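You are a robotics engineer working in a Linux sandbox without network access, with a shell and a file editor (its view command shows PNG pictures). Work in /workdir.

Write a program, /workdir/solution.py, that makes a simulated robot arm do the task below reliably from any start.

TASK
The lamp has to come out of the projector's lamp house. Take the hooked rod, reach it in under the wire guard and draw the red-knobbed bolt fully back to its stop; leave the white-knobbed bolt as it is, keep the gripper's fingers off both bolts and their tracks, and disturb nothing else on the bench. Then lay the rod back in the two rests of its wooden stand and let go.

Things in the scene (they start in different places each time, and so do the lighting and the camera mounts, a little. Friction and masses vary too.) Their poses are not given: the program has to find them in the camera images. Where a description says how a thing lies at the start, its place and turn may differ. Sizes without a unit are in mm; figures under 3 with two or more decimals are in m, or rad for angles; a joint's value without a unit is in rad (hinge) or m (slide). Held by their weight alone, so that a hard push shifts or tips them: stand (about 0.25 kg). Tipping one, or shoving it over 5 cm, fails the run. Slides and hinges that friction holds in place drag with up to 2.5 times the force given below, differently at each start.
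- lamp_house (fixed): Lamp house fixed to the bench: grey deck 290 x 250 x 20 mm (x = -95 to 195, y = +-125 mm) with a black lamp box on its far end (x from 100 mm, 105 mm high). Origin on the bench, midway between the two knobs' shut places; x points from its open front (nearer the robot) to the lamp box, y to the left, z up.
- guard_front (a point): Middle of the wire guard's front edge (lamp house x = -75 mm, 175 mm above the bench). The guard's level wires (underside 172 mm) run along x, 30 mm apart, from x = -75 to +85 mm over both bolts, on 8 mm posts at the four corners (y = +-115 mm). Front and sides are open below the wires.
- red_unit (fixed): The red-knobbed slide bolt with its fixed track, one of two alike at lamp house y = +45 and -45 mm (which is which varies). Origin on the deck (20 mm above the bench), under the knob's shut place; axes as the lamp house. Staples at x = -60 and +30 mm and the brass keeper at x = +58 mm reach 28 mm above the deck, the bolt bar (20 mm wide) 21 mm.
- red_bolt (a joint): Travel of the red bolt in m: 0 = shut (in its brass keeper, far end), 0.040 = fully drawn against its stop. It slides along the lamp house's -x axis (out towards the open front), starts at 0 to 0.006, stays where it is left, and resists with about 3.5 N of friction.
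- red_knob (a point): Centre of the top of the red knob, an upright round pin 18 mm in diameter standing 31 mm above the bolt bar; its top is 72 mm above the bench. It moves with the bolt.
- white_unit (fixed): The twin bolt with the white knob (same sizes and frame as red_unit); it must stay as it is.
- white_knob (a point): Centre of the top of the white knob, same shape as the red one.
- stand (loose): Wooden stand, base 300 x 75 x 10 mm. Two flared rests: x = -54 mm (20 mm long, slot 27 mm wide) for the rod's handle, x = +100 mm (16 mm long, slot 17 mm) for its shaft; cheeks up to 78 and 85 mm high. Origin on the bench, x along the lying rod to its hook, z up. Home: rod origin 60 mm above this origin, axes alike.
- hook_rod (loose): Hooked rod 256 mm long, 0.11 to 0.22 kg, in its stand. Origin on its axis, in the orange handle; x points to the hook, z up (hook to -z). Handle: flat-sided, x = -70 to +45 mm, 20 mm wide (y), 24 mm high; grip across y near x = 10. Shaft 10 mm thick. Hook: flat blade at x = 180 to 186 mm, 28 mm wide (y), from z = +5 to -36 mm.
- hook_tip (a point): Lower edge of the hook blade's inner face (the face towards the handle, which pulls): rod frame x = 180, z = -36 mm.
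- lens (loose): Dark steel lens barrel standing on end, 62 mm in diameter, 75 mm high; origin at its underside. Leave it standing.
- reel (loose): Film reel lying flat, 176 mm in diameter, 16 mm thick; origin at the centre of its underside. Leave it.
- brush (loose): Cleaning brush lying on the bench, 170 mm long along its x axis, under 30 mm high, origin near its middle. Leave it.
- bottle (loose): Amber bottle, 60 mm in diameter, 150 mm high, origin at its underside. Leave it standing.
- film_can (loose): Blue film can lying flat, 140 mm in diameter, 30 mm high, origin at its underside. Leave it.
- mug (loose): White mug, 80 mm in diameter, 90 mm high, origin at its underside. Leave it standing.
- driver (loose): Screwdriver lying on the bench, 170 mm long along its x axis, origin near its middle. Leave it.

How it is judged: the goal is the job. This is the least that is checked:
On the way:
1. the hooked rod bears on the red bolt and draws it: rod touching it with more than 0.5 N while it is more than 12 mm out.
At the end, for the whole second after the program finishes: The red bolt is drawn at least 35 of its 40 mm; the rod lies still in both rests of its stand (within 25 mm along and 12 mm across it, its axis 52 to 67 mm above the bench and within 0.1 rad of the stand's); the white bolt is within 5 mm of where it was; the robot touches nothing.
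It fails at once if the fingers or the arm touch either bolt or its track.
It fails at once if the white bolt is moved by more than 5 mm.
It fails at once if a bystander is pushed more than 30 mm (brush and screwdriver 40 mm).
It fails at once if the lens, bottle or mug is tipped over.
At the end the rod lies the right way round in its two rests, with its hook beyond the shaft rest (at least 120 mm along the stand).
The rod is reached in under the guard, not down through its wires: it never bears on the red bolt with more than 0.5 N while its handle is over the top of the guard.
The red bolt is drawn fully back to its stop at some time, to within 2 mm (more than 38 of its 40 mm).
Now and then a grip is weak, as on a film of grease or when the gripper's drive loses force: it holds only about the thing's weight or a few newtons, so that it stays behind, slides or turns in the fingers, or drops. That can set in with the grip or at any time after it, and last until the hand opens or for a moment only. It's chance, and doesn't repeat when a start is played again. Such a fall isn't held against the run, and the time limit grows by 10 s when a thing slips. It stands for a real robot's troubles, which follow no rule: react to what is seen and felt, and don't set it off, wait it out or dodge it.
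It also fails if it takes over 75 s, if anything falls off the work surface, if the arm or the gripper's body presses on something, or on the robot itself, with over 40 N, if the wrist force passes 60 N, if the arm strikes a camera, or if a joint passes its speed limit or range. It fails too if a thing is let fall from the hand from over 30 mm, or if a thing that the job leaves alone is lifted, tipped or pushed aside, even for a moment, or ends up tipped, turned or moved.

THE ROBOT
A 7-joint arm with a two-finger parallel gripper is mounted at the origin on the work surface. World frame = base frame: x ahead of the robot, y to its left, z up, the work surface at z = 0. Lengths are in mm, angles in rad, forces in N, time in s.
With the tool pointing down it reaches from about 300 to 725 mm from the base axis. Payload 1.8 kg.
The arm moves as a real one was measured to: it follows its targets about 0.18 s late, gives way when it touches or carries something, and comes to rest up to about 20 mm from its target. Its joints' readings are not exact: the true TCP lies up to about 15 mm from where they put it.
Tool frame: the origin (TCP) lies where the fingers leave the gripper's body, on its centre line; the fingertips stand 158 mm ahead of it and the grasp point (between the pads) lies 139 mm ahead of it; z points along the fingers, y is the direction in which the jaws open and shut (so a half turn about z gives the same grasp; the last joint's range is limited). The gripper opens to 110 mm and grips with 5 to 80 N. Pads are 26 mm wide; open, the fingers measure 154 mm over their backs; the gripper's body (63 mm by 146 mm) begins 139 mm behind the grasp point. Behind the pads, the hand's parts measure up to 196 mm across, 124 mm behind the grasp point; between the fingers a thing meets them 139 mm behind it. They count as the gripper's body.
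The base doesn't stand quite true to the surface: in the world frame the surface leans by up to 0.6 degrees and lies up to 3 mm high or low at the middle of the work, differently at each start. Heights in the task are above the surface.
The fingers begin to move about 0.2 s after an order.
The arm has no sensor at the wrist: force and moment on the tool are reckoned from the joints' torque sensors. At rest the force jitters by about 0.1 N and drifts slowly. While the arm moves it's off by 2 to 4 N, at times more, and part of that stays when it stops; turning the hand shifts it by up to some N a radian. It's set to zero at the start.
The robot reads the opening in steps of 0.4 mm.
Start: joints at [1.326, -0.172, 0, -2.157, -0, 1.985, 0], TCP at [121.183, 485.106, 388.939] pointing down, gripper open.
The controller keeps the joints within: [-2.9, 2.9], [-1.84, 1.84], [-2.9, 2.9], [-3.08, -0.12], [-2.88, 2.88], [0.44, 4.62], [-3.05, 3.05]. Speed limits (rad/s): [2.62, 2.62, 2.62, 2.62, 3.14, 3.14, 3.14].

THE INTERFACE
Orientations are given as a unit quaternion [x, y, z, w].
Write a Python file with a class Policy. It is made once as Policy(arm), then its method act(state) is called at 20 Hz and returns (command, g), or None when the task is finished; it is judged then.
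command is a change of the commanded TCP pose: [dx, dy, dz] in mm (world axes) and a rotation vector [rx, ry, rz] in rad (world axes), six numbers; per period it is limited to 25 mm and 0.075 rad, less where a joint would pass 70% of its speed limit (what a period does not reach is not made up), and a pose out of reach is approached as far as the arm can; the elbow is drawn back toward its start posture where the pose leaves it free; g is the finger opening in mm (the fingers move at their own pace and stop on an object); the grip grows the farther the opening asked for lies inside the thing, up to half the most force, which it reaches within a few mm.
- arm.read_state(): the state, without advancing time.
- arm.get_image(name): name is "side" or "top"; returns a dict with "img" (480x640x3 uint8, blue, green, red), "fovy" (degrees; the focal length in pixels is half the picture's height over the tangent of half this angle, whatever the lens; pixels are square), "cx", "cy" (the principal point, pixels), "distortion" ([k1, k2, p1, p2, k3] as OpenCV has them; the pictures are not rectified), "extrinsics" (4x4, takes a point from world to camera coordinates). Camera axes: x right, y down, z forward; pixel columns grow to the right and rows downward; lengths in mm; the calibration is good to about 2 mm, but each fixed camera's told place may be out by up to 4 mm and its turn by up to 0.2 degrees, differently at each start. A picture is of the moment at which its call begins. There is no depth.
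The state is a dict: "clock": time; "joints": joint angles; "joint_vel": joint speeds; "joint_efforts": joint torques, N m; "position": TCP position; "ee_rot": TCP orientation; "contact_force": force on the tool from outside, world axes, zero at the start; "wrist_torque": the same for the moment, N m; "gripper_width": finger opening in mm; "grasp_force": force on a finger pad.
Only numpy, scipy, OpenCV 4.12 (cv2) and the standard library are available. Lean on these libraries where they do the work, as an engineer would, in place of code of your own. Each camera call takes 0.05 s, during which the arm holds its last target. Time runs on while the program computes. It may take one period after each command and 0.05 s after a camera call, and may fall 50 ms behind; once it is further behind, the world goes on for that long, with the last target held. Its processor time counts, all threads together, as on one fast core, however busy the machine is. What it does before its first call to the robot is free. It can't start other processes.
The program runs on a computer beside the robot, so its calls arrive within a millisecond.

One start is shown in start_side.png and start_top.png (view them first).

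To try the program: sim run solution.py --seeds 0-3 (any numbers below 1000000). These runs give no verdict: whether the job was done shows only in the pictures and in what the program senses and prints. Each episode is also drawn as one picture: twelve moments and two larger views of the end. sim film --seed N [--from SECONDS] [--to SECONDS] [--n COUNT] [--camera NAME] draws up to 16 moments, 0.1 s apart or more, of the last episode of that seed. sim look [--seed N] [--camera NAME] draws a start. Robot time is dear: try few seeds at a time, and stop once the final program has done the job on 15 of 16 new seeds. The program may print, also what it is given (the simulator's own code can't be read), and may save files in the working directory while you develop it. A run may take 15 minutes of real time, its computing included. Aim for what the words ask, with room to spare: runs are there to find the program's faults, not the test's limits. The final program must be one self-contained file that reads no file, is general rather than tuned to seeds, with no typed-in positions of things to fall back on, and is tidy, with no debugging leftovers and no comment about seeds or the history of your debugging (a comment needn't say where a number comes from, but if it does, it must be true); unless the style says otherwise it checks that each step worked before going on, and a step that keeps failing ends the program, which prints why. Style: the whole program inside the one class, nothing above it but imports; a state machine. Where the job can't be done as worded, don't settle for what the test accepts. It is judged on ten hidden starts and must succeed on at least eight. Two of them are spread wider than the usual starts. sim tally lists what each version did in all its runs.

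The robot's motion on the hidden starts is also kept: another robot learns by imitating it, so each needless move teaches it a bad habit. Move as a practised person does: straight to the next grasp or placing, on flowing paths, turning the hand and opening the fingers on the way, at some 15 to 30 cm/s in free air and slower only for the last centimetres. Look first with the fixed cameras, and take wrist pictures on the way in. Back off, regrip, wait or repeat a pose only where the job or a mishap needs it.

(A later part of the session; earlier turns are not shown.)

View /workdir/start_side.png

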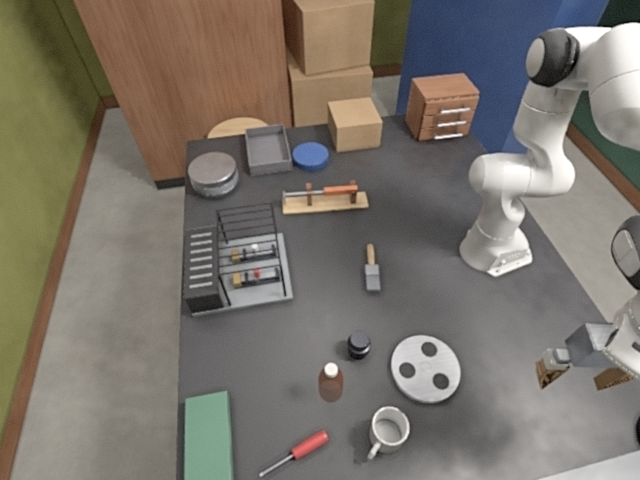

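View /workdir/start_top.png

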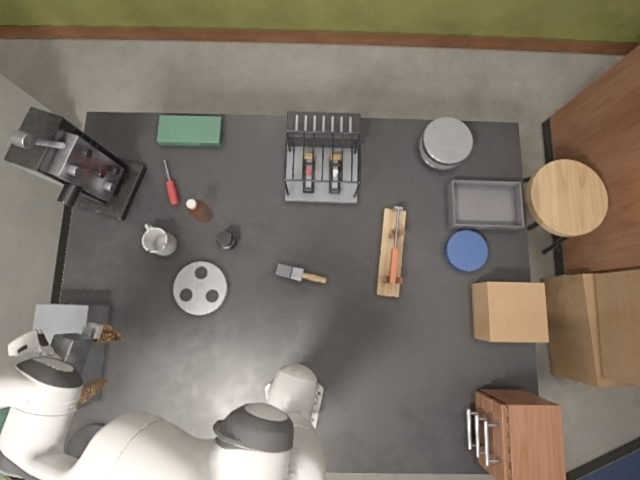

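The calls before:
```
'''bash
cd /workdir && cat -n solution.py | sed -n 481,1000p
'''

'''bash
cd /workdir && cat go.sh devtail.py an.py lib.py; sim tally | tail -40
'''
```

```text
   481	        turn = (Rotation.from_rotvec(lead[3:]) * Rotation.from_matrix(target[:3, :3]) * rotation.inv()).as_rotvec()
   482	        scale = 1 / max(1, np.linalg.norm(shift) / 24, np.linalg.norm(turn) / 0.07)
   483	        self.commanded = position + scale * shift, Rotation.from_rotvec(scale * turn) * rotation
   484	        return np.r_[shift, turn] * scale
   485	
   486	    def lead(self, links, grip, now):
   487	        """How far the target must lead the TCP (m, rad) to overcome friction and damping and exert the pull."""
   488	        axes, pivots = np.array([link[:3, 2] for link in links]), np.array([link[:3, 3] for link in links])
   489	
   490	        def jacobian(*point):
   491	            return np.c_[np.cross(axes, self.apply(grip, point) - pivots) / 1000, axes].T
   492	        here, ahead = self.frame(*self.reference(now)), self.frame(*self.reference(now + self.PERIOD))
   493	        step = np.r_[(ahead - here)[:3, 3] / 1000, Rotation.from_matrix(ahead[:3, :3] @ here[:3, :3].T).as_rotvec()]
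   494	        joint_step = np.linalg.pinv(jacobian(0, 0, 0)) @ step
   495	        self.slack += (np.sign(joint_step) - self.slack) * np.minimum(abs(joint_step) / 0.002, 0.5)
   496	        flange = jacobian(0, 0, self.GRIP_TO_FLANGE)
   497	        damping = np.diag(self.JOINT_DAMPING) + flange.T @ self.FLANGE_DAMPING @ flange
   498	        stiffness = self.JOINT_STIFFNESS + flange.T @ self.FLANGE_STIFFNESS @ flange
   499	        torque = (self.JOINT_FRICTION * self.slack + damping @ joint_step / self.PERIOD
   500	                  + jacobian(*self.tip() - self.GRIP_POINT)[:3].T @ self.pull)
   501	        return jacobian(0, 0, self.GRIP_TO_TCP) @ np.linalg.solve(stiffness, torque)
   502	
   503	    # ------------------------------------------------------------------ looking
   504	
   505	    def take_picture(self, name):
   506	        state = self.arm.read_state()
   507	        picture = dict(self.arm.get_image(name), name=name, joints=state["joints"], opening=state["gripper_width"])
   508	        focal = picture["img"].shape[0] / 2 / np.tan(np.radians(picture["fovy"]) / 2)
   509	        picture["matrix"] = np.array([[focal, 0, picture["cx"]], [0, focal, picture["cy"]], [0, 0, 1]])
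   510	        return picture
   511	
   512	    def watch(self, cameras):
   513	        """Keeps an eye on the hand, and on the rod in it, with the given cameras in turn."""
   514	        holding = self.rod_place == "grip"
   515	        if holding and self.sensed["gripper_width"] < (5 if self.poor_grip else 14):
   516	            raise self.Slip("the handle has left the fingers")
   517	        if holding and not self.poor_grip and self.sensed["grasp_force"] < 20:
   518	            raise self.Slip("the grip has lost its force")
   519	        if self.sensed["clock"] < self.next_look:
   520	            return
   521	        self.next_look = self.sensed["clock"] + 0.28
   522	        self.look_count += 1
   523	        picture = self.take_picture(cameras[self.look_count % len(cameras)])
   524	        self.cov[self.PLAY, self.PLAY] += 0.3 ** 2 * np.eye(3)
   525	        if picture["name"] == "top" or not holding:
   526	            wrist = self.wrist_shape()
   527	            self.fuse([self.sight(picture, self.layer(picture, "wrist", wrist), "wrist", wrist["cap"], 10)])
   528	        if picture["name"] == "side":
   529	            scene = self.rod_scene(picture) if holding else self.layer(picture, "grip", self.hand_shape(picture))
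   530	            self.fuse([self.sight(picture, scene, "grip", self.hand_shape(picture)["near finger"], 8, self.WARM)])
   531	            if holding:
   532	                self.track_rod(picture)
   533	
   534	    def track_rod(self, picture):
   535	        """Follows the rod in the grip. A small slip is believed only when a second picture shows it too."""
   536	        self.cov[self.ROD, self.ROD] += np.diag([0.5, 0, 0.2, 0, 0.005, 0]) ** 2
   537	        before = self.x.copy(), self.cov.copy()
   538	        if not self.fuse_rod(picture, 5):
   539	            self.search_in_grip(picture)
   540	        slip = self.slipped_by(self.held)
   541	        if slip > (8 if self.suspicious else 15):
   542	            raise self.Slip("the rod has slipped in the fingers")
   543	        self.suspicious = slip > 8
   544	        if self.suspicious:
   545	            self.x, self.cov = before
   546	            self.next_look -= 0.1
   547	
   548	    def slipped_by(self, earlier):
   549	        """How far the handle's end has moved in the grip since the rod had an earlier pose."""
   550	        return np.linalg.norm(self.apply(self.frame(*self.x[self.ROD]) - self.frame(*earlier), (-70, 0, 0)))
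   551	
   552	    def fit_fixtures(self, pictures):
   553	        """Finds the lamp house by its vents and the stand by its wood, then fits them and the rod."""
   554	        top = pictures[0]
   555	        plan, corner = self.bench_view(top, 105)
   556	        x, y, yaw = self.search(plan.mean(2), corner, [(y, 60, 8) for y in range(-90, 91, 30)], np.arange(-1.3, 1.31, 0.08))
   557	        self.x[self.HOUSE] = x - 147.5 * np.cos(yaw), y - 147.5 * np.sin(yaw), yaw
   558	        plan, corner = self.bench_view(top, 10)
   559	        wood = np.clip(plan[..., 2] - plan[..., 0], 0, 50)
   560	        x, y, yaw = self.search(wood, corner, [(0, 300, 80)], np.arange(-1.5, 1.51, 0.07))
   561	        self.x[self.STAND] = x - 45 * np.cos(yaw), y - 45 * np.sin(yaw), yaw
   562	        self.x[self.ROD] = 0, 0, 60, 0, 0, 0
   563	        redness = {y: sum(self.knob_profile(picture, y)[1].max() for picture in pictures) for y in (45.0, -45.0)}
   564	        self.red_y = max(redness, key=redness.get)
   565	
   566	        house = self.house_shape()
   567	        for _ in range(2):
   568	            of_house = [self.sight(picture, self.layer(picture, "house", house), "house", house[part], 6, cues)
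   569	                        for picture in pictures
   570	                        for part, cues in (("vents", self.PLAIN), ("left bolt", self.WARM), ("right bolt", self.WARM))]
   571	            of_stand = [sighting for picture in pictures for sighting in self.stand_sightings(picture)]
   572	            of_rod = [sighting for picture in pictures for sighting in self.rod_sightings(picture, 8)]
   573	            self.x[:self.HOUSE.start], self.x[self.ROD] = 0, (0, 0, 60, 0, 0, 0)
   574	            self.cov = np.diag(self.PRIOR ** 2)
   575	            counts = self.fuse(of_house), self.fuse(of_stand), self.fuse(of_rod)
   576	        self.measure_bolt(pictures[1])
   577	        return all(np.greater_equal(counts, (4, 2, 2))) and redness[self.red_y] > 1.5 * redness[-self.red_y] + 10
   578	
   579	    def knob_profile(self, picture, y):
   580	        """Redness along the line on which a knob slides, and the bolt travel at each of its points."""
   581	        travels = np.arange(-20, 60, 0.5)
   582	        points = np.stack(np.meshgrid(-travels, [y], np.arange(50, 72, 3.0)), -1)
   583	        pixels = self.project(picture, self.frame_of("house"), points).reshape(len(travels), -1, 2)
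   584	        strip = cv2.remap(picture["img"], pixels.astype(np.float32), None, cv2.INTER_LINEAR).astype(float)
   585	        return travels, (strip[..., 2] - strip[..., 1]).mean(1)
   586	
   587	    def measure_bolt(self, picture):
   588	        travels, redness = self.knob_profile(picture, self.red_y)
   589	        if redness.max() > 10:
   590	            self.travel = np.average(travels, weights=np.maximum(redness - 0.4 * redness.max(), 0))
   591	
   592	    def place_rod(self, place, pose, spread):
   593	        """Starts the rod's estimate afresh, relative to the thing that now bears it."""
   594	        self.rod_place, self.x[self.ROD] = place, pose
   595	        self.cov[self.ROD, :] = self.cov[:, self.ROD] = 0
   596	        self.cov[self.ROD, self.ROD] = np.diag(spread) ** 2
   597	
   598	    def refine_rod(self, pictures, reaches=(8, 5, 4), least=0.0):
   599	        """Fits a roughly placed rod, and nothing else; returns its mean match, or zero if it is not there."""
   600	        x, cov = self.x.copy(), self.cov.copy()
   601	        for reach in reaches:
   602	            matches = [self.fuse_rod(picture, reach, least) for picture in pictures]
   603	            x[self.ROD], spread = self.x[self.ROD], np.sqrt(np.diag(self.cov)[self.ROD])
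   604	            self.x, self.cov = x.copy(), cov.copy()
   605	        self.place_rod(self.rod_place, x[self.ROD], spread)
   606	        return np.mean(matches)
   607	
   608	    @staticmethod
   609	    def orangeness(image):
   610	        """From 0 for the bench, wood and fingers to 1 for the rod's handle."""
   611	        blue, green, red = cv2.split(image.astype(np.float32))
   612	        return np.clip((red - green - 0.6 * np.maximum(green - blue, 0) - 14) / 25, 0, 1)
   613	
   614	    def search_in_grip(self, picture):
   615	        """Tries every pitch and place of the rod between the pads; keeps the old estimate if none suits."""
   616	        before = self.x.copy(), self.cov.copy()
   617	        grip, cover = self.rod_scene(picture)[-1]
   618	        orange = self.orangeness(picture["img"]) - 0.4
   619	        grey = cv2.cvtColor(picture["img"], cv2.COLOR_BGR2GRAY)
   620	        ridges = np.minimum(cv2.morphologyEx(grey, cv2.MORPH_TOPHAT, np.ones((7, 7))) / np.float32(40), 1)
   621	        colourless = cv2.cvtColor(picture["img"], cv2.COLOR_BGR2HSV)[..., 1] < 40
   622	        evidence = cv2.merge([orange, ridges * colourless])
   623	        evidence[self.silhouette(picture, grip, cover, (0, 0), grey.shape) > 0] = 0
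   624	        plan = self.plan_view(dict(picture, img=evidence), grip @ self.frame(roll=np.pi / 2), (-240, -240), (13, 13))
   625	
   626	        xs, zs = np.meshgrid(np.arange(-92, 181, 4), np.arange(-20, 21, 4), indexing="ij")
   627	        handle = np.where(abs(xs + 12.5) < 57.5, 1, -1.0 * (xs < 60)) * np.exp(-(zs / 16) ** 2)
   628	        shaft = (xs > 55) * (np.exp(-(zs / 5) ** 2) - 0.5 * np.exp(-(zs / 10) ** 2))
   629	        pattern = cv2.merge([handle, shaft]).astype(np.float32)
   630	        slides, sinks, pitches = np.arange(-48, 69, 4), np.arange(-28, 17, 4), np.arange(-0.6, 1.8, 0.04)
   631	        scores = []
   632	        for pitch in pitches:
   633	            turned = cv2.warpAffine(plan, cv2.getRotationMatrix2D((60, 60), np.degrees(pitch), 1), plan.shape[:2])
   634	            windows = np.lib.stride_tricks.sliding_window_view(turned[25:123, 48:70], pattern.shape)[:, :, 0]
   635	            scores.append(np.einsum("ijklm,klm->ij", windows, pattern))
   636	        old_sink = -self.grip_on_rod()[2]
   637	        scores = np.array(scores) - ((sinks - old_sink) / 5) ** 2
   638	        i, j, k = np.unravel_index(np.argmax(scores), scores.shape)
   639	        offset = slides[j], 0, old_sink if abs(sinks[k] - old_sink) < 9 else sinks[k]
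   640	        pose = *self.apply(self.frame(pitch=pitches[i]), offset), 0, pitches[i], self.x[self.ROD][5]
   641	        self.place_rod("grip", pose, (7, 0.3, 1.5 + 7 * abs(np.sin(pitches[i])), 0.003, 0.06, 0.003))
   642	        if self.refine_rod([picture], (6, 4), least=0.55):
   643	            return True
   644	        self.x, self.cov = before
   645	        return False
   646	
   647	    def search_on_bench(self, pictures):
   648	        """Finds the loose rod by its handle, and which way it points and is rolled by its shaft and hook."""
   649	        self.cov[self.STAND, self.STAND] += np.diag([5, 5, 0.03]) ** 2
   650	        self.fuse([sighting for picture in pictures for sighting in self.stand_sightings(picture)])
   651	        found = []
   652	        for picture in pictures:
   653	            plan, corner = self.bench_view(picture, 30)
   654	            found.append(self.search(self.orangeness(plan), corner, [(0, 115, 28)], np.arange(0, np.pi, 0.06)))
   655	        start, best = (self.x.copy(), self.cov.copy()), (0, None, None)
   656	        x, y, heading = found[0]
   657	        for yaw in (heading, heading - np.pi):
   658	            self.x, self.cov = start[0].copy(), start[1].copy()
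   659	            self.place_rod("bench", (x, y, 30, yaw, 0, 0), (30, 30, 30, 0.1, 0.15, 0.003))
   660	            for picture, (px, py, angle) in zip(pictures, found):
   661	                along = np.sign(np.cos(angle - yaw)) * np.array([np.cos(angle), np.sin(angle), 0])
   662	                for end in (-50, 50):
   663	                    pixel = self.project(picture, self.frame_of("bench"), (px, py, 30) + end * along)[0]
   664	                    self.fuse([self.sighting(picture, "rod", (end - 12.5, 0, 0), pixel, 4 * np.eye(2), 1.0)])
   665	            best = max(best, (self.refine_rod(pictures), self.x.copy(), self.cov.copy()), key=lambda fit: fit[0])
   666	        if best[0] < 0.4:
   667	            self.x, self.cov = start
   668	            return False
   669	        _, self.x, self.cov = best
   670	
   671	        def hook_match(roll):
   672	            self.x[self.ROD.stop - 1] = roll
   673	            return sum(self.sight(picture, self.rod_scene(picture), "rod", self.rod_shape()["shaft"][1:], 3)["score"]
   674	                       for picture in pictures)
   675	        self.likely_roll = max((np.pi / 2, -np.pi / 2), key=hook_match)
   676	        self.x[self.ROD.stop - 1] = 0
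   677	        return True
   678	
   679	    def stand_sightings(self, picture):
   680	        scene = self.rod_scene(picture) if self.rod_place == "stand" else self.layer(picture, "stand", self.stand_shape())
   681	        return [self.sight(picture, scene, "stand", [self.box((0, 0, 0), end, (-37.5, 37.5), (0, 10))], 8, self.WARM)
   682	                for end in ((-105, -70), (140, 195))]
   683	
   684	    def rod_sightings(self, picture, reach):
   685	        """Sightings of the handle's rear and front, and of the shaft."""
   686	        scene = self.rod_scene(picture)
   687	        ends = [self.box((0, 0, 0), xs, (-10, 10), (-12, 12)) for xs in ((-70, -30), (-30, 45))]
   688	        rear, front = (self.sight(picture, scene, "rod", [end], reach, self.ORANGE, scene[-1]) for end in ends)
   689	        if self.rod_place == "grip" and "noise" in front:  # the finger hides where the front ends
   690	            along = np.diff(self.project(picture, self.frame_of("rod", joints=picture["joints"]), [(0, 0, 0), (15, 0, 0)]), axis=0)
   691	            front["noise"] += along.T @ along
   692	        return [rear, front, self.sight(picture, scene, "rod", self.rod_shape()["shaft"], reach, cover=scene[-1])]
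   693	
   694	    def fuse_rod(self, picture, reach, least=0.0):
   695	        """Looks for the rod near where it is expected; returns its mean match, or zero if it is not there.
   696	
   697	        The handle must match by at least `least`. The steel shaft's look depends on the light, so it counts only
   698	        when it is very clear, and it cannot show that a held rod has not slid.
< truncated lines 219-265 >
...colour, rings in solids:
   746	            count = rings.shape[1]
   747	            lower = list(range(start, start + count))
   748	            faces += [lower[::-1], [i + count for i in lower]]
   749	            faces += [[i, j, j + count, i + count] for i, j in zip(lower, lower[1:] + lower[:1])]
   750	            colours += [colour] * (count + 2)
   751	            start += 2 * count
   752	        a, b, c = corners[np.array([face[:3] for face in faces]).T]
   753	        normals = np.cross(b - a, c - b)
   754	        normals /= np.linalg.norm(normals, axis=1, keepdims=True)
   755	        colours = np.array(colours) * (0.82 + 0.18 * normals @ frame[2, :3])[:, None]
   756	        for i in np.flatnonzero(np.sum(normals * (eye - a), axis=1) > 0):
   757	            cv2.fillConvexPoly(canvas, pixels[faces[i]], colours[i].tolist(), shift=4)
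   758	
   759	    @staticmethod
   760	    def feature(image, weights, blurs):
   761	        """A mix of the colour channels, band-passed so that even lighting drops out."""
   762	        mix = image.astype(np.float32) @ np.float32(weights)
   763	        return cv2.GaussianBlur(mix, None, blurs[0]) - cv2.GaussianBlur(mix, None, blurs[1])
   764	
   765	    def silhouette(self, picture, frame, solids, corner, size):
   766	        mask = np.zeros(size, np.uint8)
   767	        for _, rings in solids:
   768	            outline = np.round(self.project(picture, frame, rings) - corner).astype(np.int32)
   769	            cv2.fillConvexPoly(mask, cv2.convexHull(outline), 1)
   770	        return mask
   771	
   772	    def correlate(self, picture, scene, frame, solids, reach, cues, cover):
   773	        """How well the painted scene around some solids suits the picture, for each shift up to `reach` pixels.
   774	
   775	        What lies behind the layer `cover` is left out. Returns None if too little of the solids is in view.
   776	        """
   777	        scale, margin = 4, 6
   778	        outline = self.project(picture, frame, np.concatenate([rings.reshape(-1, 3) for _, rings in solids]))
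   779	        low, high = np.floor(outline.min(0)).astype(int) - margin, np.ceil(outline.max(0)).astype(int) + margin
   780	        if (low < reach).any() or (high + reach > picture["img"].shape[1::-1]).any():
   781	            return None
   782	        size = tuple(high - low)
   783	        mask = self.silhouette(picture, frame, solids, low, size[::-1])
   784	        clear = np.ones_like(mask)
   785	        if cover:
   786	            clear -= cv2.dilate(self.silhouette(picture, *cover, low, size[::-1]), np.ones((3, 3), np.uint8))
   787	        if np.sum(mask * clear) < 0.4 * np.sum(mask):
   788	            return None
   789	        mask = (cv2.dilate(mask, np.ones((5, 5), np.uint8)) * clear).astype(np.float32)
   790	
   791	        window = picture["img"][low[1] - reach:high[1] + reach, low[0] - reach:high[0] + reach]
   792	        backdrop = cv2.blur(cv2.medianBlur(window, 17), (7, 7))[reach:-reach, reach:-reach]
   793	        canvas = cv2.resize(backdrop, None, fx=scale, fy=scale)
   794	        for layer_frame, layer_solids in scene:
   795	            self.paint(picture, layer_frame, layer_solids, canvas, low, scale)
   796	        painted = cv2.resize(canvas, size, interpolation=cv2.INTER_AREA)
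   797	        scores = 0
   798	        for share, weights, blurs in cues:
   799	            template, seen = self.feature(painted, weights, blurs) * mask, self.feature(window, weights, blurs)
   800	            energy = cv2.matchTemplate(seen ** 2 + 3, mask, cv2.TM_CCORR) * (np.sum(template ** 2) + 1)
   801	            scores = scores + share * cv2.matchTemplate(seen, template, cv2.TM_CCORR) / np.sqrt(energy)
   802	        return scores
   803	
   804	    def sight(self, picture, scene, thing, solids, reach, cues=PLAIN, cover=None):
   805	        """Looks for a part of a thing near where it is expected, to a fraction of a pixel."""
   806	        frame = self.frame_of(thing, joints=picture["joints"])
   807	        scores = self.correlate(picture, scene, frame, solids, reach, cues, cover)
   808	        if scores is None:
   809	            return {"score": 0.0, "hidden": True}
   810	        scores = scores - 0.05 * np.sum((np.indices(scores.shape) / reach - 1) ** 2, axis=0)  # settles ties along edges
   811	        _, score, _, (u, v) = cv2.minMaxLoc(scores)
   812	        if min(u, v) == 0 or max(u, v) == 2 * reach:
   813	            return {"score": 0.0}
   814	        peak = scores[v - 1:v + 2, u - 1:u + 2].astype(float)
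   815	        slope = np.array([peak[1, 2] - peak[1, 0], peak[2, 1] - peak[0, 1]]) / 2
   816	        twist = (peak[0, 2] + peak[2, 0] - peak[0, 0] - peak[2, 2]) / 4
   817	        sharpness = np.array([[2 * score - peak[1, 0] - peak[1, 2], twist], [twist, 2 * score - peak[0, 1] - peak[2, 1]]])
   818	        if np.linalg.det(sharpness) <= 0:
   819	            return {"score": 0.0}
   820	        shift = np.array([u, v]) - reach + np.clip(np.linalg.solve(sharpness, slope), -1, 1)
   821	        noise = 0.3 ** 2 * np.eye(2) + 0.04 * (1 - score) * np.linalg.inv(sharpness)
   822	        centre = np.mean([rings.mean((0, 1)) for _, rings in solids], axis=0)
   823	        return self.sighting(picture, thing, centre, self.project(picture, frame, centre)[0] + shift, noise, score)
   824	
   825	    def sighting(self, picture, thing, point, pixel, noise, score):
   826	        """The pixel at which a point of a thing was seen, with the means to predict it from states."""
   827	        def predict(states):
   828	            return self.to_pixels(picture, np.array([
   829	                self.apply(self.extrinsics(picture, x) @ self.frame_of(thing, x, picture["joints"]), point) for x in states]))
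   830	        return {"score": score, "pixel": pixel, "noise": noise, "predict": predict}
   831	
   832	    def fuse(self, sightings):
   833	        """Kalman update by each believable sighting; returns how many those were."""
   834	        used, steps = 0, self.PRIOR / 100
   835	        for sighting in sightings:
   836	            if sighting["score"] < 0.42:
   837	                continue
   838	            expected, *nudged = sighting["predict"]([self.x, *(self.x + np.diag(steps))])
   839	            jacobian = (nudged - expected).T / steps
   840	            spread = jacobian @ self.cov @ jacobian.T + sighting["noise"]
   841	            residual = sighting["pixel"] - expected
   842	            if residual @ np.linalg.solve(spread, residual) < 18:
   843	                gain = np.linalg.solve(spread, jacobian @ self.cov).T
   844	                self.x = self.x + gain @ residual
   845	                self.cov = self.cov - gain @ spread @ gain.T
   846	                used += 1
   847	        return used
   848	
   849	    # ------------------------------------------------------------------ shapes
   850	
   851	    @staticmethod
   852	    def box(colour, xs, ys, zs, upper_ys=None):
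   853	        """A solid is a colour (blue, green, red) and two rings of corners, the lower and the upper."""
   854	        spans = sorted(ys), sorted(ys if upper_ys is None else upper_ys)
   855	        rings = [[(xs[0], y[0], z), (xs[1], y[0], z), (xs[1], y[1], z), (xs[0], y[1], z)] for z, y in zip(zs, spans)]
   856	        return colour, np.array(rings, float)
   857	
   858	    @staticmethod
   859	    def cylinder(colour, x, y, radius, zs):
   860	        turn = np.linspace(0, 2 * np.pi, 16, endpoint=False)
   861	        return colour, np.array([np.c_[x + radius * np.cos(turn), y + radius * np.sin(turn), [z] * 16] for z in zs])
   862	
   863	    def house_shape(self):
   864	        dark, steel, brass, red, white = (60, 58, 58), (170, 168, 168), (95, 155, 185), (85, 85, 190), (215, 215, 215)
   865	        shape = {"deck": [self.box((150, 152, 148), (-95, 195), (-125, 125), (0, 20))]}
   866	        for name, y in (("right bolt", -45), ("left bolt", 45)):
   867	            shape[name] = [self.box(dark, (-68, 68), (y - 20, y + 20), (20, 28)),
   868	                           self.box(steel, (-52, 50), (y - 10, y + 10), (30, 41)),
   869	                           self.box(dark, (-64, -56), (y - 18, y + 18), (28, 48)),
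   870	                           self.box(dark, (26, 34), (y - 18, y + 18), (28, 48)),
   871	                           self.box(brass, (48, 68), (y - 17, y + 17), (28, 48)),
   872	                           self.cylinder(red if y == self.red_y else white, -3, y, 9, (41, 72))]
   873	        shape["lamp box"] = [self.box((75, 76, 78), (100, 195), (-125, 125), (20, 105))]
   874	        shape["vents"] = [self.box((190, 190, 190), (117.5, 177.5), (y - 4, y + 4), (105, 106)) for y in range(-90, 91, 30)]
   875	        return shape
   876	
   877	    def stand_shape(self):
   878	        shape = {"base": [self.box((140, 180, 215), (-105, 195), (-37.5, 37.5), (0, 10))]}
   879	        for name, side in (("right cheeks", -1), ("left cheeks", 1)):
   880	            shape[name] = []
   881	            for xs, slot, knee, top, flare in (((-64, -44), 13.5, 67, 78, 10), ((92, 108), 8.5, 70, 85, 13)):
   882	                ys = side * np.array([slot, slot + 5])
   883	                shape[name] += [self.box((65, 95, 140), xs, ys, (10, knee)),
   884	                                self.box((80, 115, 165), xs, ys, (knee, top), ys + side * flare)]
   885	        return shape
   886	
   887	    def rod_shape(self):
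   888	        return {"handle": [self.box((95, 140, 230), (-70, 45), (-10, 10), (-12, 12))],
   889	                "shaft": [self.box((195, 190, 190), (45, 180), (-4, 4), (-4, 4)),
   890	                          self.box((170, 168, 168), (180, 186), (-14, 14), (-36, 5))]}
   891	
   892	    def hand_shape(self, picture):
   893	        grip = self.frame_of("grip", joints=picture["joints"])
   894	        near = np.sign(np.linalg.inv(self.extrinsics(picture) @ grip)[1, 3])
   895	        amber, shape = (90, 140, 180), {}
   896	        for name, side in (("far finger", -near), ("near finger", near)):
   897	            tip, root, carrier = side * (picture["opening"] / 2 + np.array([(0, 1), (0, 36), (8, 37)]))
   898	            shape[name] = [self.box(amber, (-13, 13), tip, (-19, 59), root),
   899	                           self.box(amber, (-13, 13), root, (59, 117)),
   900	                           self.box((235, 235, 235), (-14, 14), carrier, (94, 135))]
   901	        shape["body"] = [self.box((125, 120, 115), (-26, 26), (-73, 73), (139, 211))]
   902	        return shape
   903	
   904	    def wrist_shape(self):
   905	        return {"housing": [self.cylinder((230, 230, 230), 0, 0, 39, (-60, -3))],
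   906	                "cap": [self.cylinder((85, 85, 88), 0, 0, 33, (-3, 0))]}
   907	
   908	    def layer(self, picture, thing, shape):
   909	        """A scene is a list of layers, far to near: each a frame and the solids in it."""
   910	        return [(self.frame_of(thing, joints=picture["joints"]), sum(shape.values(), []))]
   911	
   912	    def rod_scene(self, picture):
   913	        """The rod between the things that flank it."""
   914	        behind, in_front = [], []
   915	        if self.rod_place == "stand":
   916	            frame, stand = self.frame_of("stand"), self.stand_shape()
   917	            behind.append((frame, stand["base"] + stand["right cheeks"]))
   918	            in_front.append((frame, stand["left cheeks"]))
   919	        frame, hand = self.frame_of("grip", joints=picture["joints"]), self.hand_shape(picture)
   920	        behind.append((frame, hand["far finger"]))
   921	        in_front.append((frame, hand["near finger"] + hand["body"]))
   922	        return behind + self.layer(picture, "rod", self.rod_shape()) + in_front
   923	
   924	    # ------------------------------------------------------------------ geometry
   925	
   926	    @staticmethod
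   927	    def frame(x=0.0, y=0.0, z=0.0, yaw=0.0, pitch=0.0, roll=0.0):
   928	        (ca, cb, cc), (sa, sb, sc) = np.cos([yaw, pitch, roll]).tolist(), np.sin([yaw, pitch, roll]).tolist()
   929	        return np.array([[ca * cb, ca * sb * sc - sa * cc, ca * sb * cc + sa * sc, x],
   930	                         [sa * cb, sa * sb * sc + ca * cc, sa * sb * cc - ca * sc, y],
   931	                         [-sb, cb * sc, cb * cc, z],
   932	                         [0, 0, 0, 1]])
   933	
   934	    @staticmethod
   935	    def pose(frame):
   936	        return np.r_[frame[:3, 3], Rotation.from_matrix(frame[:3, :3]).as_euler("ZYX")]
   937	
   938	    @staticmethod
   939	    def apply(frame, points):
   940	        return np.asarray(points, float) @ frame[:3, :3].T + frame[:3, 3]
   941	
   942	    def link_frames(self, joints):
   943	        frames = [np.eye(4)]
   944	        for (a, d, sa), c, s in zip(self.LINKS, np.cos(joints).tolist(), np.sin(joints).tolist()):
   945	            ca = 1 - abs(sa)
   946	            frames.append(frames[-1] @ np.array([[c, -s, 0, a], [s * ca, c * ca, -sa, -sa * d],
   947	                                                 [s * sa, c * sa, ca, ca * d], [0, 0, 0, 1]]))
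   948	        return frames[1:]
   949	
   950	    def frame_of(self, thing, x=None, joints=None):
   951	        """A thing's frame in the world. That of the grip lies between the pads, with z up the fingers."""
   952	        x = self.x if x is None else x
   953	        joints = self.sensed["joints"] if joints is None else joints
   954	        if thing == "bench":
   955	            height, pitch, roll = x[self.BENCH]
   956	            return self.frame(500, 0, height, 0, pitch, roll) @ self.frame(-500)
   957	        if thing in ("house", "stand"):
   958	            px, py, yaw = x[self.HOUSE if thing == "house" else self.STAND]
   959	            return self.frame_of("bench", x) @ self.frame(px, py, 0, yaw)
   960	        if thing == "rod":
   961	            return self.frame_of(self.rod_place, x, joints) @ self.frame(*x[self.ROD])
   962	        links = self.link_frames(joints + x[self.JOINTS])
   963	        if thing == "wrist":
   964	            frame = links[5] @ self.frame(88, roll=-np.pi / 2) @ self.frame(1.5, 0, 72, pitch=0.21)  # its dark cap
   965	        else:
   966	            frame = links[6] @ self.frame(z=self.GRIP_TO_WRIST, roll=np.pi)
   967	        frame[:3, 3] += x[self.PLAY]
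   968	        return frame
   969	
   970	    def extrinsics(self, picture, x=None):
   971	        return self.frame(*(self.x if x is None else x)[self.CAMERA[picture["name"]]]) @ picture["extrinsics"]
   972	
   973	    def project(self, picture, frame, points):
   974	        return self.to_pixels(picture, self.apply(self.extrinsics(picture) @ frame, np.reshape(points, (-1, 3))))
   975	
   976	    @staticmethod
   977	    def to_pixels(picture, points):
   978	        return cv2.projectPoints(points, np.zeros(3), np.zeros(3), picture["matrix"], picture["distortion"])[0][:, 0]
```

```text
#!/bin/bash
# go.sh seeds [state dt dur g spoof]
cd /workdir
if [ -n "$2" ]; then F="FAULT=dict(state='$2',dt=$3,dur=$4,g=$5,spoof=${6:-1})"; else F=""; fi
[ -n "$STOP" ] && F="$F\nSTOP=$STOP"
(cat solution.py; sed "s/^#FAULT/$F/" devtail.py) > dev.py
sim run dev.py --seeds $1

import pickle, glob, time, os, traceback, functools
np.set_printoptions(suppress=True, precision=2, linewidth=200)
FAULT = None; STOP = 72
#FAULT
Base = Policy
def _wrap(n):
    f = getattr(Base, n)
    @functools.wraps(f)
    def g(s):
        s.cur = n; s.t_in = s.sensed['clock']; s.M.append((s.sensed['clock'], n))
        extra = ''
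        if n in ('recover','unhook','check_rod','draw','find_rod','set_down'): extra = '[rod %s %s hook %s tr %.1f]' % (s.x[s.ROD][:3].round(1), s.x[s.ROD][3:], s.hook('house').round(1), s.travel)
        s.TXT.append('%.1f %s%s' % (s.sensed['clock'], n, extra))
        return (yield from f(s))
    return g
class Policy(Base):
    def __init__(s, arm):
        super().__init__(arm); s.L=[]; s.PICS=[]; s.M=[]; s.FU=[]; s.TXT=[]; s.f0=None; s.fdone=False
    def take_picture(s, name):
        p = super().take_picture(name); s.PICS.append(dict(p, img=p['img'][40:400,150:540].copy() if s.PICS[1:] else p['img'], t=s.sensed['clock'], x=s.x.copy(), place=s.rod_place, st=s.sensed)); return p
    def fuse(s, S):
        r=[(round(float(a['score']),2), a['pixel']-a['predict']([s.x])[0] if 'pixel' in a else None) for a in S]
        n = super().fuse(S); s.FU.append((s.sensed['clock'], [(a,b,n) for a,b in r])); return n
    def act(s, st):
        t=time.process_time(); on = s.f0 is not None and not s.fdone
        if on and st['grasp_force']==0 and st['clock']>s.f0+.6 and FAULT['g']<21: s.fdone=True; on=False
        if on and FAULT['spoof'] and st['gripper_width']>15: st=dict(st,grasp_force=40.0,gripper_width=st['gripper_width']-2.2)
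        try: r = super().act(st)
        except Exception:
            print(traceback.format_exc()); r=None
        if st['clock']>STOP: r=None
        if FAULT and r is not None and not s.fdone:
            if s.f0 is None and s.cur==FAULT['state'] and st['clock']>=s.t_in+FAULT['dt']: s.f0=st['clock']; s.TXT.append('FAULT@%.1f'%s.f0)
            if s.f0 is not None:
                if r[1]>25 or st['clock']>s.f0+FAULT['dur']: s.fdone=True
                else: r=(r[0],max(r[1],FAULT['g']))
        s.L.append(dict(st=st, err=s.error.copy(), trim=s.trim.copy(), mis=s.misreading.copy(), x=s.x.copy(), place=s.rod_place, cmd=None if r is None else r[0], cpu=time.process_time()-t))
        if r is None:
            k=len(glob.glob('/workdir/runs/*.pkl')); f='/workdir/runs/r%d.pkl'%k
            while os.path.exists(f): k+=1; f='/workdir/runs/r%d.pkl'%k
            open(f,'wb').close()
            print(' > '.join(s.TXT)); print('END %.1f drawn'%st['clock'], s.drawn, 'travel %.1f'%s.travel, s.rod_place, s.x[s.ROD], 'dq', (s.x[s.JOINTS]*1000).round(), 'house', s.x[s.HOUSE], f)
            s.take_picture('top')
            for p in s.PICS[2:]: p['img']=cv2.imencode('.jpg',p['img'],[1,98])[1]
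            pickle.dump(dict(L=s.L,P=s.PICS,M=s.M,FU=s.FU,red_y=s.red_y),open(f,'wb'))
        return r
for _n in 'survey reach grip carry_in insert draw unhook withdraw carry_back lay check_rod recover set_down find_rod'.split(): setattr(Policy,_n,_wrap(_n))
from lib import *
import sys,importlib,solution
d=run(sys.argv[1]);P=solution.Policy(None);P.red_y=d['red_y']
t0,t1=(float(sys.argv[3]),float(sys.argv[4])) if len(sys.argv)>4 else (0,99)
if 'l' in sys.argv[2]:
  for l in d['L'][::int(sys.argv[5]) if len(sys.argv)>5 else 3]:
    st=l['st']
    if not t0<=st['clock']<=t1:continue
    P.x=l['x'];P.sensed=st;P.rod_place=l['place'];H=np.linalg.inv(P.frame_of('house'))
    h=P.pose(H@P.frame_of('rod')@P.frame(180,0,-36))
    print('%5.2f'%st['clock'],'hook',h[:3].round(1),'err',l['err'][:3].round(1),(l['err'][3:]*1e3).round(),'trim',l['trim'][:3].round(1),'mis',l['mis'][:3].round(1),'F',(H[:3,:3]@st['contact_force']).round(1),'M',st['wrist_torque'],'%.1f %.0f'%(st['gripper_width'],st['grasp_force']),int(l['cpu']*1000))
if 'f' in sys.argv[2]:
  for t,S in d['FU']:
    if t0<=t<=t1:print('%5.2f'%t,' | '.join('%.2f %s %d'%(a,None if b is None else b.round(1),c) for a,b,c in S))
  print(d['L'][-1]['x'][:15],d['L'][-1]['x'][21:28]*1000,d['L'][-1]['x'][28:31])
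if 'p' in sys.argv[2]:
  ims=[]
  for p in d['P']:
    if p['name']!='side' or not t0<=p['t']<=t1:continue
    P.x=p['x'];P.sensed=p['st'];P.rod_place=p['place'];u,v=P.project(p,P.frame_of('grip',joints=p['joints']),(50,0,0))[0].astype(int)
    im=cv2.getRectSubPix(p['img'],(130,90),(float(u),float(v)));cv2.putText(im,'%.1f'%p['t'],(1,10),0,.35,(0,255,255));ims.append(im)
  cv2.imwrite('a.png',tile(ims[::max(1,int(np.ceil(len(ims)/24)))],3))
import pickle,glob,cv2,numpy as np
def load(k): return pickle.load(open(glob.glob('data/g%d_*'%k)[0],'rb'))
def K(c):
    f=240/np.tan(np.radians(c['fovy'])/2); return np.array([[f,0,c['cx']],[0,f,c['cy']],[0,0,1]])
def proj(c,P):
    E=c['extrinsics'];Q=P@E[:3,:3].T+E[:3,3];x=Q[...,:2]/Q[...,2:];r=(x**2).sum(-1,keepdims=True)
    k=K(c);return x*(1+c['distortion'][0]*r)*k[0,0]+k[:2,2]
def back(c,uv,z):
    x=cv2.undistortPoints(np.array(uv,float).reshape(-1,1,2),K(c),c['distortion']).reshape(-1,2)
    E=c['extrinsics'];d=np.c_[x,np.ones(len(x))]@E[:3,:3];o=-E[:3,:3].T@E[:3,3]
    return o+d*((z-o[2])/d[:,2:])
from scipy.spatial.transform import Rotation as R
DH=[(0,333,0),(0,0,-1),(0,316,1),(82.5,0,1),(-82.5,384,-1),(0,0,1),(88,0,1)]
def fk(q):
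    T=np.eye(4);O=[]
    for (a,d,al),t in zip(DH,q):
        ca,sa=1-abs(al),al;c,s=np.cos(t),np.sin(t)
        T=T@np.array([[c,-s,0,a],[s*ca,c*ca,-sa,-sa*d],[s*sa,c*sa,ca,ca*d],[0,0,0,1]]);O.append(T)
    return O
def tcp(st):
    T=np.eye(4);T[:3,:3]=R.from_quat(st['ee_rot']).as_matrix();T[:3,3]=st['position'];return T
np.set_printoptions(suppress=True,precision=2,linewidth=200)
def mk(c,name,st):
    return dict(c,name=name,joints=st['joints'],opening=st['gripper_width'],matrix=K(c))
def tile(ims,s=4,W=1600):
    ims=[cv2.resize(i,None,fx=s,fy=s,interpolation=cv2.INTER_CUBIC) for i in ims];rows=[];cur=[];w=0
    for i in ims:
        if w+i.shape[1]>W and cur: rows.append(cur);cur=[];w=0
        cur.append(i);w+=i.shape[1]+4
    rows.append(cur);O=[]
    for r in rows:
        o=np.zeros((max(i.shape[0] for i in r)+4,W,3),np.uint8);x=0
        for i in r:o[:i.shape[0],x:x+i.shape[1]]=i[:,:W];x+=i.shape[1]+4
        O.append(o)
    return np.vstack(O)

def run(r):
    d=pickle.load(open('runs/r%s.pkl'%r,'rb'))
    for p in d['P']:
        if p['img'].ndim<3:
            im=np.zeros((480,640,3),np.uint8);im[40:400,150:540]=cv2.imdecode(p['img'],1);p['img']=im
    return d
versions 1-7: 24 runs
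version 8, dev.py: 1 runs, on seeds 10; peak wrist force 6 N, highest fall 3 mm, largest shift of a thing to be left alone 0 mm
version 9, dev.py: 1 runs, on seeds 11; peak wrist force 16 N, highest fall 79 mm, largest shift of a thing to be left alone 0 mm
version 10, dev.py: 1 runs, on seeds 12; peak wrist force 10 N, highest fall 83 mm, largest shift of a thing to be left alone 1 mm
version 11, dev.py: 1 runs, on seeds 10; peak wrist force 10 N, highest fall 0 mm, largest shift of a thing to be left alone 0 mm
version 12, dev.py: 1 runs, on seeds 13; peak wrist force 13 N, highest fall 56 mm, largest shift of a thing to be left alone 5 mm
version 13, dev.py: 1 runs, on seeds 14; peak wrist force 32 N, highest fall 0 mm, largest shift of a thing to be left alone 0 mm
version 14, dev.py: 1 runs, on seeds 15; peak wrist force 15 N, highest fall 85 mm, largest shift of a thing to be left alone 1 mm
version 15, dev.py: 1 runs, on seeds 16; peak wrist force 10 N, highest fall 29 mm, largest shift of a thing to be left alone 0 mm
version 16, dev.py: 1 runs, on seeds 17; peak wrist force 8 N, highest fall 44 mm, largest shift of a thing to be left alone 18 mm
version 17, dev.py: 1 runs, on seeds 18; peak wrist force 13 N, highest fall 38 mm, largest shift of a thing to be left alone 0 mm
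version 18, dev.py: 1 runs, on seeds 17; peak wrist force 4 N, highest fall 0 mm, largest shift of a thing to be left alone 0 mm
version 19, dev.py: 6 runs, on seeds 17,20-24; peak wrist force 15 N, highest fall 0 mm, largest shift of a thing to be left alone 0 mm
The program as it stands hasn't run.
```

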